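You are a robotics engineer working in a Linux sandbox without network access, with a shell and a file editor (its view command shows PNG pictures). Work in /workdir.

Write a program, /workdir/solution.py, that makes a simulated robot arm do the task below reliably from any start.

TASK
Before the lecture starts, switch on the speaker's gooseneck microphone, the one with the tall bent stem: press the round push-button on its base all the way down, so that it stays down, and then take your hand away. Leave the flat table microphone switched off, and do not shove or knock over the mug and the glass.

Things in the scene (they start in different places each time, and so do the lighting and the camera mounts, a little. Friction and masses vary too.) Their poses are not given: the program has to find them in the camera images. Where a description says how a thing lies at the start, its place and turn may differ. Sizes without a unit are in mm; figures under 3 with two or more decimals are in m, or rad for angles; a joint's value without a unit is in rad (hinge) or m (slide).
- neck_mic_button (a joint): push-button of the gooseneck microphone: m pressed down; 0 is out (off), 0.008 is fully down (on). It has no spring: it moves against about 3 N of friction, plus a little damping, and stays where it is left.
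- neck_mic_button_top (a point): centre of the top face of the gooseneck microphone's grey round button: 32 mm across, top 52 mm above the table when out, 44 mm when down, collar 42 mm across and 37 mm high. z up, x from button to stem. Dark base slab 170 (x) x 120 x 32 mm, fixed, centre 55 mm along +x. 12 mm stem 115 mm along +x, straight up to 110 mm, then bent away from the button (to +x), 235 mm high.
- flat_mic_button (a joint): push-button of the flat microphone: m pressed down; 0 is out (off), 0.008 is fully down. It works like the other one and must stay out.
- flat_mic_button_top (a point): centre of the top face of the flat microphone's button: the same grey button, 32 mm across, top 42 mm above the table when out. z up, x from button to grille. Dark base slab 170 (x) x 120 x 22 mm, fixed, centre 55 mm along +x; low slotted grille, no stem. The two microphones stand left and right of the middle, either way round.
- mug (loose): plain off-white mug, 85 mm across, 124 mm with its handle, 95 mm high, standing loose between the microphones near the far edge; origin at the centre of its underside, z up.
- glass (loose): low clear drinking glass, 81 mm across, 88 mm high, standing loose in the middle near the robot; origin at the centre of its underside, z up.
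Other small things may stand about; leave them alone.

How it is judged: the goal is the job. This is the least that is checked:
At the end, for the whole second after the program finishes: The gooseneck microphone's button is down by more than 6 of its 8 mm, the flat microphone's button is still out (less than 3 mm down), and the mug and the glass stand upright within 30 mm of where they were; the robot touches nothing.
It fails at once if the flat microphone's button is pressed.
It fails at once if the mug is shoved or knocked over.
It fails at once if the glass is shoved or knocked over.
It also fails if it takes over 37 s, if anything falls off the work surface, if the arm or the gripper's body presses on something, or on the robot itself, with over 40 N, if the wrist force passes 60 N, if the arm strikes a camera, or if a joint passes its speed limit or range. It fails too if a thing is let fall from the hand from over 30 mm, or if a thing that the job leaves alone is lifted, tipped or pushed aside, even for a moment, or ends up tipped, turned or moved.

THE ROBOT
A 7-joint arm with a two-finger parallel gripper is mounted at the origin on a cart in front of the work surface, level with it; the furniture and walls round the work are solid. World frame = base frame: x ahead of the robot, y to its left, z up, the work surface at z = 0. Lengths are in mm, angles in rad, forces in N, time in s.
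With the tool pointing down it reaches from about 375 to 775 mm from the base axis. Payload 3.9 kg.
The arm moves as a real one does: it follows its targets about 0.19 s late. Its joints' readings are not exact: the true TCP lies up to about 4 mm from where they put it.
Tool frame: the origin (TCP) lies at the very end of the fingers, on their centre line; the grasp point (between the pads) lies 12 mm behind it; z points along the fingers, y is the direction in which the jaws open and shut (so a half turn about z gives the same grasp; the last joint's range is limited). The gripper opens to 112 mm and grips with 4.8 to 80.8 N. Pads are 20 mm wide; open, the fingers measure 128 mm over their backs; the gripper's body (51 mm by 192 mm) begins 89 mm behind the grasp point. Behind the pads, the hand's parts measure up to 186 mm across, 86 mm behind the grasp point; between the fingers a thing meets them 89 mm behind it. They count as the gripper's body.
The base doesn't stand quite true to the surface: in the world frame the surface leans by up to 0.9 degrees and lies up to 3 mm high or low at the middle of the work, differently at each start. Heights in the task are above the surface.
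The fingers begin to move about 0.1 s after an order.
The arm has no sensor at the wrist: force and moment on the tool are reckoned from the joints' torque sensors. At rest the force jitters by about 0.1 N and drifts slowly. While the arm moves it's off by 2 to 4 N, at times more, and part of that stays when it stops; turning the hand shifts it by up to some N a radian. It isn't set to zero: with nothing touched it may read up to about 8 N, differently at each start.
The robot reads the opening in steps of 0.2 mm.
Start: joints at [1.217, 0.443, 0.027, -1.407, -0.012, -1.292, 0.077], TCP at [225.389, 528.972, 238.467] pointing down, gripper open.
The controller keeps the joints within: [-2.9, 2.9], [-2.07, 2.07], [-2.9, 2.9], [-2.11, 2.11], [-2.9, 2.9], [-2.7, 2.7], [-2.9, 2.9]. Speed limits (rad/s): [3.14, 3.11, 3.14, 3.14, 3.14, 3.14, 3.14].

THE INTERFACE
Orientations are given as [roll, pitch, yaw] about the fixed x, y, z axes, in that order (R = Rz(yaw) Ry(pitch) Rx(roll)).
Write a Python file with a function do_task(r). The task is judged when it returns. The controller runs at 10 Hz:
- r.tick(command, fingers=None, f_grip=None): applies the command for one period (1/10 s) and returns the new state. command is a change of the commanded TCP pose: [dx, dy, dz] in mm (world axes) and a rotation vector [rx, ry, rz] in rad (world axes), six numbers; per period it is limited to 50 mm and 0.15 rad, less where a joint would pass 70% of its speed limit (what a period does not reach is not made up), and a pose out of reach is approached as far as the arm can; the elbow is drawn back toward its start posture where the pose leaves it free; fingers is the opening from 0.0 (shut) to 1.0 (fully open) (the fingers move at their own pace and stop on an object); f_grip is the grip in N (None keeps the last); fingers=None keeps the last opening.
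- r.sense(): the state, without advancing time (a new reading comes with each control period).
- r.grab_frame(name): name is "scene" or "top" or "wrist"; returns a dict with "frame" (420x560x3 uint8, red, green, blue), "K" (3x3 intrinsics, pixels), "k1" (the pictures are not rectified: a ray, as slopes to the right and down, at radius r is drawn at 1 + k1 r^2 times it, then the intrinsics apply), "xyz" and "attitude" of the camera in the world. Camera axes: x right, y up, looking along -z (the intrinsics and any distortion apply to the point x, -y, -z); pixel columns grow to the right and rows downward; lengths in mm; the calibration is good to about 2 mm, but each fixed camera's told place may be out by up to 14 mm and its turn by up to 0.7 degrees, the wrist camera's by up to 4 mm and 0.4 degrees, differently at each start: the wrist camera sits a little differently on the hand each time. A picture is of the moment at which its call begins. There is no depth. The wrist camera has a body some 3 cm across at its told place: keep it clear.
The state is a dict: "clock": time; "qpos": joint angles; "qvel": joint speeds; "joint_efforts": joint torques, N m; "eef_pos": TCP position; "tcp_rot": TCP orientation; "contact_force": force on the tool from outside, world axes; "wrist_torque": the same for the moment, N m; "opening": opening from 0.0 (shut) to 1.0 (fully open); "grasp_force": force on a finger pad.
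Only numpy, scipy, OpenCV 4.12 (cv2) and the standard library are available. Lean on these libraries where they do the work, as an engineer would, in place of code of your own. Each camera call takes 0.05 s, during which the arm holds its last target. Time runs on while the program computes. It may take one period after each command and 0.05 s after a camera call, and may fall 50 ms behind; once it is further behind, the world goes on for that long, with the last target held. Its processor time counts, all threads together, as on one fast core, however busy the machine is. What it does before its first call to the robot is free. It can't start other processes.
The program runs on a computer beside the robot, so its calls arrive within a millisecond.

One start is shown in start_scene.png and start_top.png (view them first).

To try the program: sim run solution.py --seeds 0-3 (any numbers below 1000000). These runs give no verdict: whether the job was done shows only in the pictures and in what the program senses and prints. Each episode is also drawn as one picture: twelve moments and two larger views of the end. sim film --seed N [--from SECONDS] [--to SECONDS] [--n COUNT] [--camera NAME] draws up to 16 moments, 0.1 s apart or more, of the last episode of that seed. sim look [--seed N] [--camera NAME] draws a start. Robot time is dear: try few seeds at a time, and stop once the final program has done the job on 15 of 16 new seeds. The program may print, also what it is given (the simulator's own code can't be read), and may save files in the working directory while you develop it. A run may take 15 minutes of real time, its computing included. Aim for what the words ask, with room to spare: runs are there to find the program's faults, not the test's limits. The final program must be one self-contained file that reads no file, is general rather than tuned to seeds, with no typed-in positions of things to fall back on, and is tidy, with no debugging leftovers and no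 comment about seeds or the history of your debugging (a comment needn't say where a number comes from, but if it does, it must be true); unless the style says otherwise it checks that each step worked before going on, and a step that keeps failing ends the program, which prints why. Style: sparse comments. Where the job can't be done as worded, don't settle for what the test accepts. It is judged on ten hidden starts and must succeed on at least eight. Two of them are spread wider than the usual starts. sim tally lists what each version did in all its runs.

View /workdir/start_scene.png

View /workdir/start_top.png

```bash
cd /workdir; ls -la; sim --help; sim run --help; sim look --help; nproc
```

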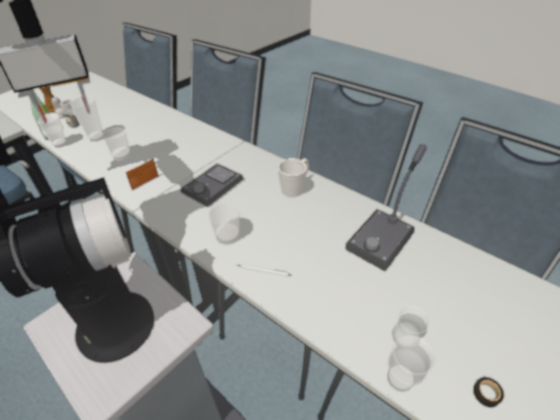

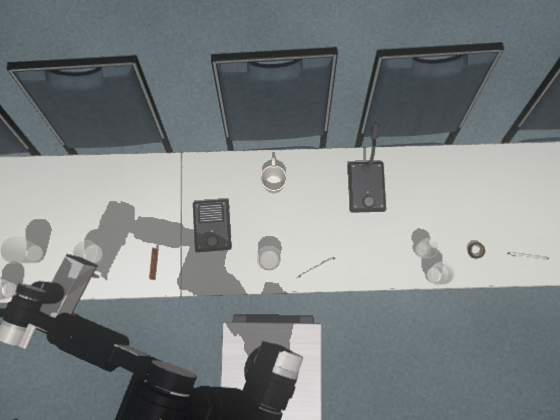

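```text
total 560
drwxr-xr-x  3 agent agent   4096 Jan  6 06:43 .
drwxr-xr-x 23 root  root    4096 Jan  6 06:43 ..
drwxr-xr-x  2 agent agent   4096 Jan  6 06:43 pics
-rw-r--r--  1 agent agent 247898 Jan  1  1970 start_scene.png
-rw-r--r--  1 agent agent 309450 Jan  1  1970 start_top.png
usage: sim [-h] {run,look,film,tally} ...

positional arguments:
  {run,look,film,tally}

options:
  -h, --help            show this help message and exit
usage: sim run [-h] [--seeds SEEDS] [--film] program

positional arguments:
  program

options:
  -h, --help     show this help message and exit
  --seeds SEEDS
  --film
usage: sim look [-h] [--seed SEED] [--camera CAMERA]

options:
  -h, --help       show this help message and exit
  --seed SEED
  --camera CAMERA
4
```

```bash
cd /workdir; sim look --seed 1 --camera top; sim look --seed 2 --camera top; sim look --seed 1 --camera wrist; sim look --seed 3; ls pics; sim tally
```

```text
picture: /workdir/pics/look_1.png
picture: /workdir/pics/look_2.png
picture: /workdir/pics/look_3.png
picture: /workdir/pics/look_4.png
look_1.png
look_2.png
look_3.png
look_4.png
no runs yet
```

View /workdir/pics/look_1.png

View /workdir/pics/look_2.png

View /workdir/pics/look_3.png

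View /workdir/pics/look_4.png

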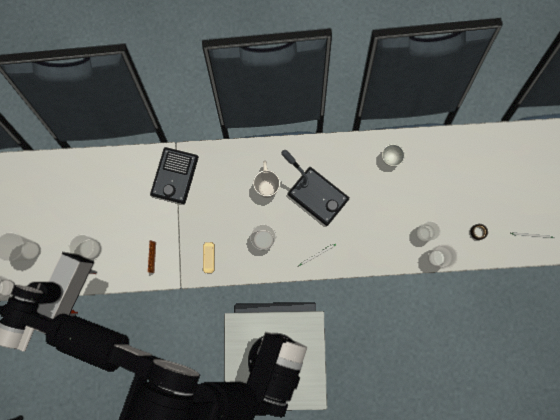

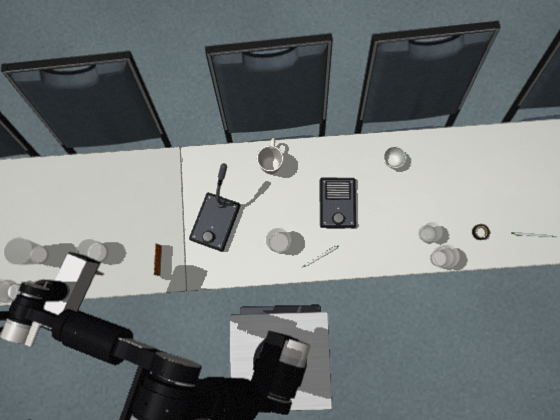

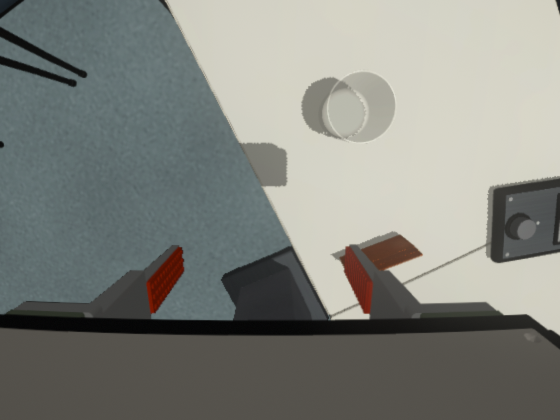

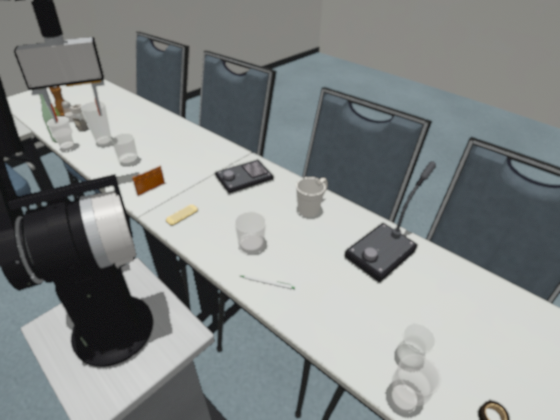

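```bash
cd /workdir; mkdir -p data; cat > probe.py <<'E'
import numpy as np, pickle, time
def do_task(r):
    s=r.sense()
    d={n:r.grab_frame(n) for n in ("top","scene","wrist")}
    d['s']=s
    pickle.dump(d,open(f"data/p_{time.time():.3f}.pkl","wb"))
    np.set_printoptions(precision=3,suppress=True)
    print(s)
    for n in ("top","scene","wrist"): print(n,{k:v for k,v in d[n].items() if k!='frame'})
E
sim run probe.py --seeds 0-1; ls data
```

```text
seed 0: ran (1.45 s)
  peaks (forces smoothed over 0.04 s; joint_speed as a share of its limit): {'wrist_N': 0.15, 'joint_speed': 0.0}
  printed:
    {'clock': 0.0, 'qpos': array([ 1.217,  0.444,  0.028, -1.408, -0.012, -1.292,  0.077]), 'qvel': array([-0.003, -0.002, -0.003, -0.   ,  0.001,  0.006,  0.001]), 'joint_efforts': array([  0.66 , -42.774,  -1.096,  17.809,  -0.357,  -0.617,  -0.093]), 'eef_pos': array([225.185, 528.669, 237.838]), 'tcp_rot': array([-3.142,  0.001,  1.168]), 'contact_force': array([ 1.843,  1.504, -2.389]), 'wrist_torque': array([ 0.182, -0.405, -0.115]), 'grasp_force': 0.0, 'opening': 1.0000089206066012}
    top {'K': array([[553.839,   0.   , 280.573],
           [  0.   , 553.839, 202.545],
           [  0.   ,   0.   ,   1.   ]]), 'k1': 0.028444587513210363, 'xyz': array([ 212.015,  -16.595, 1816.402]), 'attitude': array([ 0.177,  0.007, -1.574])}
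    scene {'K': array([[361.807,   0.   , 276.789],
           [  0.   , 361.807, 203.054],
           [  0.   ,   0.   ,   1.   ]]), 'k1': -0.06170370734385847, 'xyz': array([ -69.978, -553.835,  706.262]), 'attitude': array([ 0.875,  0.039, -0.863])}
    wrist {'K': array([[294.579,   0.   , 279.023],
           [  0.   , 294.579, 214.803],
           [  0.   ,   0.   ,   1.   ]]), 'k1': -0.06423502776924482, 'xyz': array([265.506, 601.149, 427.417]), 'attitude': array([-0.265,  0.001, -0.404])}
seed 1: ran (1.45 s)
  peaks (forces smoothed over 0.04 s; joint_speed as a share of its limit): {'wrist_N': 0.16, 'joint_speed': 0.0}
  printed:
    {'clock': 0.0, 'qpos': array([ 1.217,  0.444,  0.027, -1.408, -0.012, -1.292,  0.077]), 'qvel': array([-0.003, -0.   ,  0.003,  0.003,  0.001,  0.002,  0.001]), 'joint_efforts': array([  0.174, -32.69 ,  -0.976,  18.912,  -0.761,   0.536,  -0.116]), 'eef_pos': array([225.178, 528.676, 237.82 ]), 'tcp_rot': array([-3.142,  0.001,  1.168]), 'contact_force': array([-0.339, -2.887, -0.655]), 'wrist_torque': array([-0.113,  0.037, -0.133]), 'grasp_force': 0.0, 'opening': 1.0000089206066012}
    top {'K': array([[553.839,   0.   , 280.573],
           [  0.   , 553.839, 202.545],
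           [  0.   ,   0.   ,   1.   ]]), 'k1': 0.028444587513210363, 'xyz': array([ 223.837,   -7.619, 1806.312]), 'attitude': array([ 0.147,  0.003, -1.59 ])}
    scene {'K': array([[361.807,   0.   , 276.789],
           [  0.   , 361.807, 203.054],
           [  0.   ,   0.   ,   1.   ]]), 'k1': -0.06170370734385847, 'xyz': array([ -41.756, -526.62 ,  710.096]), 'attitude': array([ 0.871,  0.013, -0.85 ])}
    wrist {'K': array([[294.579,   0.   , 279.023],
           [  0.   , 294.579, 214.803],
           [  0.   ,   0.   ,   1.   ]]), 'k1': -0.06423502776924482, 'xyz': array([265.491, 601.153, 427.417]), 'attitude': array([-0.265,  0.001, -0.404])}
2 run
p_1799217890.415.pkl
p_1799217893.091.pkl
```

```bash
cd /workdir; for s in $(seq 4 23); do sim look --seed $s --camera top >/dev/null; done; ls pics; python3 -c "
import cv2,numpy as np
ims=[cv2.imread(f'pics/look_{i}.png')[100:310,80:480] for i in range(5,25)]
cv2.imwrite('m.png',np.vstack([np.hstack(ims[i:i+4]) for i in range(0,20,4)]))"
```

View /workdir/m.png

```text
look_1.png
look_10.png
look_11.png
look_12.png
look_13.png
look_14.png
look_15.png
look_16.png
look_17.png
look_18.png
look_19.png
look_2.png
look_20.png
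look_21.png
look_22.png
look_23.png
look_24.png
look_3.png
look_4.png
look_5.png
look_6.png
look_7.png
look_8.png
look_9.png
```

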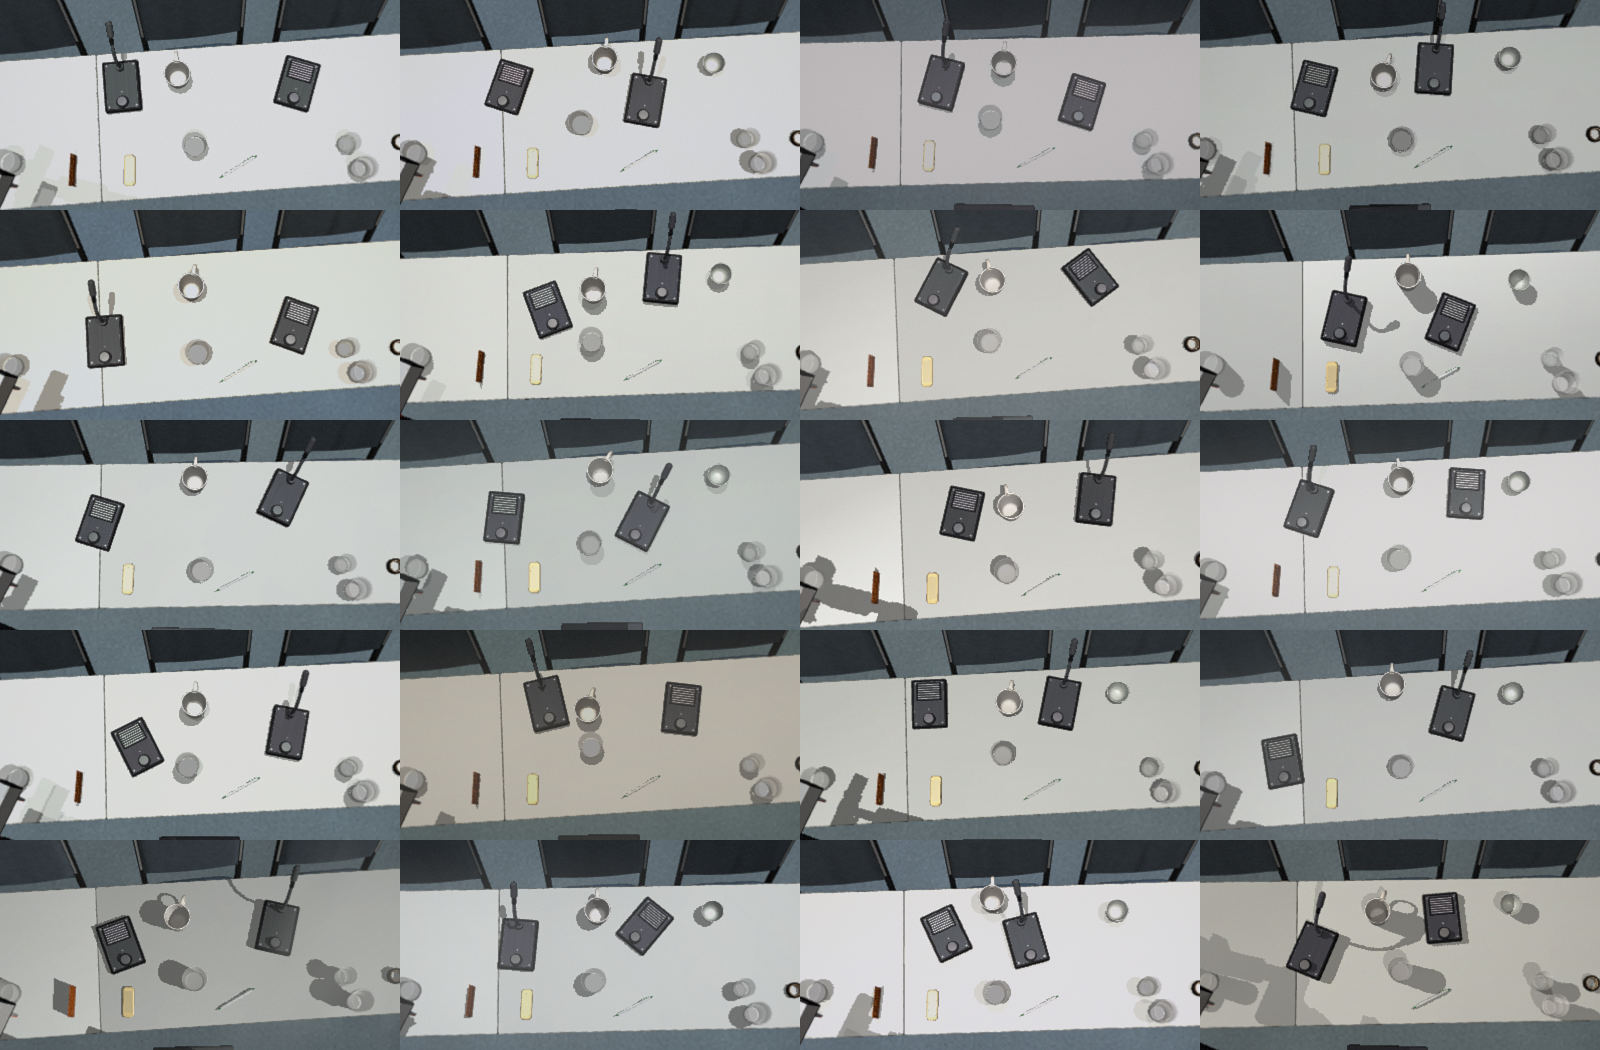

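```bash
cd /workdir; cat > vis.py <<'E'
import cv2
import numpy as np
from scipy.spatial.transform import Rotation

SLAB_LENGTH, SLAB_WIDTH = 170.0, 120.0

def axes(heading):
    c, s = np.cos(heading), np.sin(heading)
    return np.array([c, s]), np.array([-s, c])

class View:
    def __init__(self, shot):
        self.K, self.k1 = np.asarray(shot["K"]), shot["k1"]
        self.xyz = np.asarray(shot["xyz"], float)
        self.R = Rotation.from_euler("xyz", shot["attitude"]).as_matrix()
        self.image = np.log(shot["frame"].astype(np.float32).mean(axis=2) + 10.0)

    def sample(self, xy, z):
        p = (np.dstack([xy, np.full(xy.shape[:2], z)]) - self.xyz) @ self.R
        a, b = -p[..., 0] / p[..., 2], p[..., 1] / p[..., 2]
        gain = 1 + self.k1 * (a * a + b * b)
        u = self.K[0, 0] * a * gain + self.K[0, 2]
        v = self.K[1, 1] * b * gain + self.K[1, 2]
        return cv2.remap(self.image, u.astype(np.float32), v.astype(np.float32), cv2.INTER_LINEAR, borderMode=cv2.BORDER_REPLICATE)

    def patch(self, centre, heading, along, across, z):
        ex, ey = axes(heading)
        return self.sample(centre + along[:, None, None] * ex + across[None, :, None] * ey, z)

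def slab_scores(plan, heading, step):
    half = int(115 / step)
    g = np.arange(-half, half + 1) * step
    ex, ey = axes(heading)
    u = g[:, None] * ex[0] + g[None, :] * ex[1]
    v = g[:, None] * ey[0] + g[None, :] * ey[1]
    sides = []
    for n, t, reach, span in ((u, v, SLAB_LENGTH / 2, SLAB_WIDTH / 2), (v, u, SLAB_WIDTH / 2, SLAB_LENGTH / 2)):
        for sign in (1, -1):
            d = sign * n - reach
            k = d * np.exp(-d * d / 50) * (abs(t) < span - 8)
            k = np.where(k > 0, k / k[k > 0].sum(), k / -k[k < 0].sum())
            sides.append(cv2.filter2D(plan, -1, k.astype(np.float32)))
    return np.sqrt(np.clip(sides, 0, None)).prod(axis=0) ** 0.5

def find_slabs(view, xs, ys, step, headings, z, count):
    plan = view.patch(np.zeros(2), 0.0, xs, ys, z)
    scores = np.array([slab_scores(plan, h, step) for h in headings])
    out=[]
    for _ in range(count):
        k, i, j = np.unravel_index(scores.argmax(), scores.shape)
        out.append((np.array([xs[i], ys[j]]), headings[k], scores[k, i, j]))
        scores[:, np.hypot(xs[:, None] - xs[i], ys[None, :] - ys[j]) < 110] = 0
    return out

def grille(view, c, h):
    v=[]
    for hh in (h,h+np.pi):
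        p=view.patch(c,hh,np.arange(12,62,2.),np.arange(-32,33,2.),24)
        v.append(p)
    ref=view.patch(c,h,np.arange(-60,61,2.),np.array([-48.,-46,46,48]),24)
    return [(round(float(np.median(p)-np.median(ref)),2), round(float(np.median(abs(np.diff(p,axis=0)))),3)) for p in v]
E
cat > t1.py <<'E'
from vis import *
import pickle,glob,time
cv2.setNumThreads(1)
d=pickle.load(open(sorted(glob.glob('data/p_*'))[0],'rb'))['top']
rows=[]
for i in range(5,25):
    d['frame']=cv2.imread(f'pics/look_{i}.png')[...,::-1]
    v=View(d);t=time.time()
    s=find_slabs(v,np.arange(250,900,4.),np.arange(-650,650,4.),4,np.radians(np.arange(-90,90,4)),27,3)
    print(i-1,round(time.time()-t,2),[(c.tolist(),round(np.degrees(h)),round(float(q),2),grille(v,c,h)) for c,h,q in s[:2]],round(float(s[2][2]),2))
E
python3 t1.py
```

```text
4 2.99 [([546.0, -322.0], -18, 1.3, [(0.19, 0.202), (0.03, 0.01)]), ([546.0, 250.0], 6, 1.29, [(0.01, 0.005), (0.02, 0.011)])] 0.23
5 2.21 [([494.0, -150.0], -10, 1.17, [(0.02, 0.005), (0.04, 0.011)]), ([546.0, 290.0], -18, 1.15, [(0.57, 0.19), (0.35, 0.009)])] 0.3
6 2.11 [([558.0, 186.0], -14, 0.87, [(0.01, 0.005), (0.04, 0.007)]), ([486.0, -270.0], -18, 0.83, [(0.23, 0.144), (0.02, 0.008)])] 0.3
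7 2.31 [([542.0, 274.0], -14, 1.25, [(0.2, 0.175), (0.05, 0.009)]), ([598.0, -118.0], -6, 1.2, [(-0.0, 0.007), (0.02, 0.012)])] 0.29
8 2.63 [([442.0, -310.0], -22, 1.14, [(0.36, 0.176), (0.02, 0.011)]), ([402.0, 302.0], 2, 1.13, [(0.01, 0.005), (0.03, 0.01)])] 0.33
9 2.58 [([598.0, -210.0], -6, 1.2, [(0.01, 0.006), (0.03, 0.009)]), ([502.0, 166.0], 18, 1.15, [(0.31, 0.137), (0.02, 0.01)])] 0.34
10 2.43 [([602.0, -302.0], 34, 1.07, [(0.15, 0.152), (0.06, 0.009)]), ([578.0, 186.0], -26, 0.94, [(0.01, 0.005), (0.02, 0.008)])] 0.32
11 2.5 [([474.0, 178.0], -14, 1.26, [(-0.0, 0.008), (0.01, 0.009)]), ([454.0, -166.0], -22, 1.21, [(0.2, 0.194), (0.01, 0.012)])] 0.27
12 2.66 [([494.0, 322.0], -18, 1.23, [(0.32, 0.187), (0.05, 0.009)]), ([566.0, -274.0], -26, 1.21, [(-0.01, 0.006), (0.01, 0.011)])] 0.27
13 2.69 [([510.0, 306.0], -6, 0.88, [(0.3, 0.167), (0.15, 0.007)]), ([490.0, -142.0], -30, 0.79, [(-0.01, 0.005), (0.01, 0.007)])] 0.35
14 2.4 [([522.0, 118.0], -14, 1.26, [(0.29, 0.182), (0.02, 0.011)]), ([562.0, -318.0], -6, 1.21, [(-0.01, 0.006), (-0.01, 0.011)])] 0.29
15 2.43 [([582.0, -222.0], -6, 0.88, [(0.24, 0.153), (0.04, 0.009)]), ([542.0, 290.0], -18, 0.84, [(0.03, 0.004), (0.08, 0.006)])] 0.29
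16 2.21 [([446.0, 198.0], 26, 1.22, [(0.29, 0.159), (0.02, 0.009)]), ([486.0, -286.0], -14, 1.2, [(0.0, 0.005), (0.02, 0.009)])] 0.27
17 3.06 [([562.0, -270.0], -6, 0.89, [(0.19, 0.146), (0.05, 0.008)]), ([590.0, 170.0], 14, 0.83, [(-0.0, 0.006), (0.03, 0.008)])] 0.35
18 2.61 [([582.0, -202.0], -14, 1.22, [(0.01, 0.005), (0.02, 0.011)]), ([586.0, 226.0], 2, 1.1, [(0.13, 0.178), (0.03, 0.01)])] 0.27
19 2.69 [([550.0, -174.0], -18, 1.18, [(0.01, 0.006), (0.03, 0.012)]), ([402.0, 374.0], 10, 0.84, [(0.22, 0.09), (0.1, 0.009)])] 0.23
20 2.61 [([486.0, 254.0], 18, 1.09, [(0.24, 0.161), (0.01, 0.015)]), ([534.0, -254.0], -14, 0.8, [(0.0, 0.006), (0.05, 0.01)])] 0.18
21 2.41 [([542.0, -150.0], -42, 0.94, [(0.13, 0.121), (0.03, 0.007)]), ([490.0, 262.0], -6, 0.78, [(-0.01, 0.005), (0.0, 0.006)])] 0.28
22 2.59 [([522.0, 170.0], 26, 1.17, [(0.27, 0.152), (0.02, 0.01)]), ([494.0, -86.0], 14, 1.17, [(-0.0, 0.006), (0.03, 0.01)])] 0.32
23 2.71 [([470.0, 278.0], -22, 1.19, [(0.02, 0.009), (0.02, 0.011)]), ([566.0, -142.0], 6, 1.1, [(0.25, 0.176), (0.09, 0.013)])] 0.21
```

```bash
cd /workdir; cat > core.py <<'E'
"""Switch on the gooseneck microphone: find it from above, aim with the wrist camera, press by feel."""
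import cv2
import numpy as np
from scipy.spatial.transform import Rotation

# Lengths in mm, angles in rad, forces in N.
SLAB_LENGTH, SLAB_WIDTH = 170.0, 120.0
NECK_SLAB_TOP, FLAT_SLAB_TOP = 32.0, 22.0
BUTTON_OFFSET, BUTTON_RADIUS, BUTTON_TOP, BUTTON_TRAVEL = 55.0, 16.0, 52.0, 8.0
TRANSIT_Z = 300.0


class StepFailed(Exception):
    pass


def axes(heading):
    c, s = np.cos(heading), np.sin(heading)
    return np.array([c, s]), np.array([-s, c])


def span(reach, step):
    n = int(round(reach / step))
    return np.arange(-n, n + 1) * step


def grid(centre, heading, along, across):
    ex, ey = axes(heading)
    return centre + along[:, None, None] * ex + across[None, :, None] * ey


class View:
    """One camera picture, as log brightness that can be looked up at world points."""

    def __init__(self, shot):
        self.K, self.k1 = np.asarray(shot["K"]), shot["k1"]
        self.xyz = np.asarray(shot["xyz"], float)
        self.R = Rotation.from_euler("xyz", shot["attitude"]).as_matrix()
        self.image = np.log(shot["frame"].astype(np.float32).mean(axis=2) + 10.0)

    def sample(self, xy, z):
        p = (np.dstack([xy, np.broadcast_to(z, xy.shape[:2])]) - self.xyz) @ self.R
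        a, b = -p[..., 0] / p[..., 2], p[..., 1] / p[..., 2]
        gain = 1 + self.k1 * (a * a + b * b)
        u = self.K[0, 0] * a * gain + self.K[0, 2]
        v = self.K[1, 1] * b * gain + self.K[1, 2]
        return cv2.remap(self.image, u.astype(np.float32), v.astype(np.float32),
                         cv2.INTER_LINEAR, borderMode=cv2.BORDER_REPLICATE)


def outline_score(plan, step):
    """Geometric mean of the dark-to-bright contrast over the four sides of a slab at each cell."""
    g = span(SLAB_LENGTH / 2 + 15, step)
    product = np.ones_like(plan)
    for long_axis, reach, extent in ((True, SLAB_LENGTH / 2, SLAB_WIDTH / 2),
                                     (False, SLAB_WIDTH / 2, SLAB_LENGTH / 2)):
        d = g - reach
        edge = d * np.exp(-d * d / 50)
        edge = np.where(edge > 0, edge / edge[edge > 0].sum(), edge / -edge[edge < 0].sum())
        box = (abs(g) < extent - 8) / np.sum(abs(g) < extent - 8)
        for side in (edge, edge[::-1].copy()):
            kx, ky = (box, side) if long_axis else (side, box)
            product *= np.maximum(cv2.sepFilter2D(plan, -1, kx, ky), 0)
    return product ** 0.25


def find_slabs(view, centre, reach, step, headings, z, count):
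    """The best slab outlines within reach of centre, each as (centre, heading, score)."""
    g = span(reach + SLAB_LENGTH / 2 + 15, step)
    inside = np.hypot(g[:, None], g[None, :]) <= reach
    places, scores = [], []
    for heading in headings:
        xy = grid(centre, heading, g, g)
        places.append(xy[inside])
        scores.append(outline_score(view.sample(xy, z), step)[inside])
    places, scores = np.array(places), np.array(scores)
    slabs = []
    for _ in range(count):
        k, i = np.unravel_index(scores.argmax(), scores.shape)
        slabs.append((places[k, i], headings[k], scores[k, i]))
        scores[np.linalg.norm(places - places[k, i], axis=2) < SLAB_WIDTH - 10] = 0
    return slabs


def grille_texture(view, centre, heading):
    """Strength of slots across the slab, at whichever end shows more of them."""
    ends = [view.sample(grid(centre, h, np.arange(12.0, 62, 2), span(32, 2)), FLAT_SLAB_TOP)
            for h in (heading, heading + np.pi)]
    return max(np.median(abs(np.diff(end, axis=0))) for end in ends)


def pointing_down(yaw):
    return Rotation.from_euler("xyz", [np.pi, 0.0, yaw])


class Arm:
    """Moves the downward-pointing hand and keeps track of the commanded pose."""

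    def __init__(self, r):
        self.r = r
        self.state = r.sense()
        self.target = self.position
        self.rotation = Rotation.from_euler("xyz", self.state["tcp_rot"])

    @property
    def position(self):
        return np.array(self.state["eef_pos"], float)

    def step(self, shift=(0.0, 0.0, 0.0), turn=(0.0, 0.0, 0.0)):
        self.state = self.r.tick([*shift, *turn], fingers=0.0, f_grip=20.0)
        self.target = self.target + shift
        self.rotation = Rotation.from_rotvec(turn) * self.rotation

    def wait(self, ticks):
        for _ in range(ticks):
            self.step()

    def glide(self, goal, yaw, speed):
        """Smooth move that swings round the base rather than cutting across it."""
        start, end = (np.array([np.hypot(p[0], p[1]), np.arctan2(p[1], p[0]), p[2]])
                      for p in (self.target, goal))
        turn = (pointing_down(yaw) * self.rotation.inv()).as_rotvec()
        length = np.linalg.norm((end - start) * [1, max(start[0], end[0]), 1])
        ticks = int(max(15 * length / speed, 15 * np.linalg.norm(turn) / 0.8, 3)) + 1
        t = np.linspace(0, 1, ticks + 1)
        eased = t * t * (3 - 2 * t)
        for before, s in zip(eased, eased[1:]):
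            radius, bearing, z = start + s * (end - start)
            point = np.append(radius * axes(bearing)[0], z)
            self.step(point - self.target, turn * (s - before))

    def move(self, goal, yaw, speed=300.0, tolerance=1.5):
        for _ in range(3):
            self.glide(goal, yaw, speed)
            self.wait(5)
            rotation = Rotation.from_euler("xyz", self.state["tcp_rot"])
            if (np.linalg.norm(goal - self.position) < tolerance
                    and (pointing_down(yaw) * rotation.inv()).magnitude() < 0.02):
                return
            print("miss", goal - self.position)
            self.target, self.rotation = self.position, rotation
        raise StepFailed(f"the hand does not reach {np.round(goal)}")
E
cat core.py > probe.py; cat >> probe.py <<'E'
import pickle,time
def do_task(r):
    np.set_printoptions(precision=2,suppress=True)
    D={'top':r.grab_frame('top'),'scene':r.grab_frame('scene')}
    v=View(D['top'])
    sl=find_slabs(v,np.array([550.,0]),520,5.,np.radians(np.arange(-90,90,6)),27,2)
    c,h,q=min(sl,key=lambda s:grille_texture(v,s[0],s[1]))
    a=Arm(r); print(sl,a.state['clock'])
    a.move(np.append(a.position[:2],TRANSIT_Z),a.state['tcp_rot'][2],tolerance=10)
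    ex=axes(h)[0]; b=c-55*ex
    for n,p in (('hi',np.append(b-40*ex,TRANSIT_Z)),('mid',np.append(b-20*ex,150)),('lo',np.append(b-10*ex,110)),('lo2',np.append(b,75))):
        a.move(p,h); D[n]=r.grab_frame('wrist'); D[n+'_s']=a.state
        print(n,a.state['clock'],p-a.position,a.state['contact_force'],a.state['opening'],a.state['qpos'])
    D['c']=c;D['h']=h
    pickle.dump(D,open(f"data/w_{time.time():.3f}.pkl","wb"))
E
sim run probe.py --seeds 20-21; python3 -c "
import pickle,glob,cv2,numpy as np
R=[]
for f in sorted(glob.glob('data/w_*')):
    D=pickle.load(open(f,'rb')); R.append(np.hstack([D[n]['frame'][...,::-1] for n in ('hi','mid','lo','lo2')]))
cv2.imwrite('m.png',np.vstack(R))"
```

View /workdir/m.png

```text
seed 20: ran (13.77 s, 0.88 s of it while the program computed)
  peaks (forces smoothed over 0.04 s; joint_speed as a share of its limit): {'wrist_N': 1.31, 'joint_speed': 0.18}
  printed:
    [(array([510.55, 218.5 ]), np.float64(0.3141592653589793), np.float32(1.1334352)), (array([ 562.03, -304.15]), np.float64(-0.20943951023931956), np.float32(0.7555389))] 0.975
    hi 7.375 [-0.31 -0.5  -0.65] [ 6.45 -3.64 -0.17] 0.004228367528991971 [-0.35  0.4  -0.18 -1.33  0.07 -1.42 -0.32]
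    miss [-0.86 -1.17 -1.63]
    miss [0.91 0.73 2.07]
    mid 10.525 [-0.14  0.06 -0.99] [ 7.67 -3.01 -0.5 ] 0.004228367528991971 [-0.43  0.51 -0.05 -1.55  0.03 -1.08 -0.28]
    lo 11.475 [-0.29  0.19 -1.45] [ 6.55 -3.33  1.47] 0.004228367528991971 [-0.44  0.57 -0.03 -1.57  0.02 -1.   -0.27]
    lo2 12.425 [-0.19  0.14 -1.16] [ 6.04 -4.75  0.47] 0.004228367528991971 [-0.45  0.63 -0.02 -1.57  0.01 -0.94 -0.26]
seed 21: ran (11.71 s, 0.51 s of it while the program computed)
  peaks (forces smoothed over 0.04 s; joint_speed as a share of its limit): {'wrist_N': 1.17, 'joint_speed': 0.19}
  printed:
    [(array([ 615.  , -159.45]), np.float64(-0.7330382858376184), np.float32(0.88060683)), (array([542.37, 262.23]), np.float64(-0.10471975511965978), np.float32(0.7104467))] 0.6083
    hi 4.4083 [ 0.1  -0.16 -0.33] [-1.43  0.46  0.93] 0.004228367528991971 [ 0.76  0.35 -0.2  -1.4   0.07 -1.4   0.67]
    miss [ 0.15 -0.8  -1.39]
    miss [0.05 1.01 2.52]
    mid 7.5583 [-0.15 -0.08 -1.44] [-0.27 -1.69 -0.32] 0.004228367528991971 [ 0.65  0.47 -0.08 -1.63  0.04 -1.05  0.67]
    miss [-0.35 -0.25 -1.81]
    lo 9.4083 [0.16 0.13 0.63] [-1.58  0.24 -0.12] 0.004228367528991971 [ 0.61  0.52 -0.05 -1.65  0.03 -0.97  0.67]
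    lo2 10.3583 [0.08 0.01 0.17] [-0.81  0.83 -0.1 ] 0.004228367528991971 [ 0.59  0.58 -0.03 -1.66  0.02 -0.9   0.66]
seed 20 drawn, picture: /workdir/pics/film_4_20.png
seed 21 drawn, picture: /workdir/pics/film_4_21.png
2 run
```

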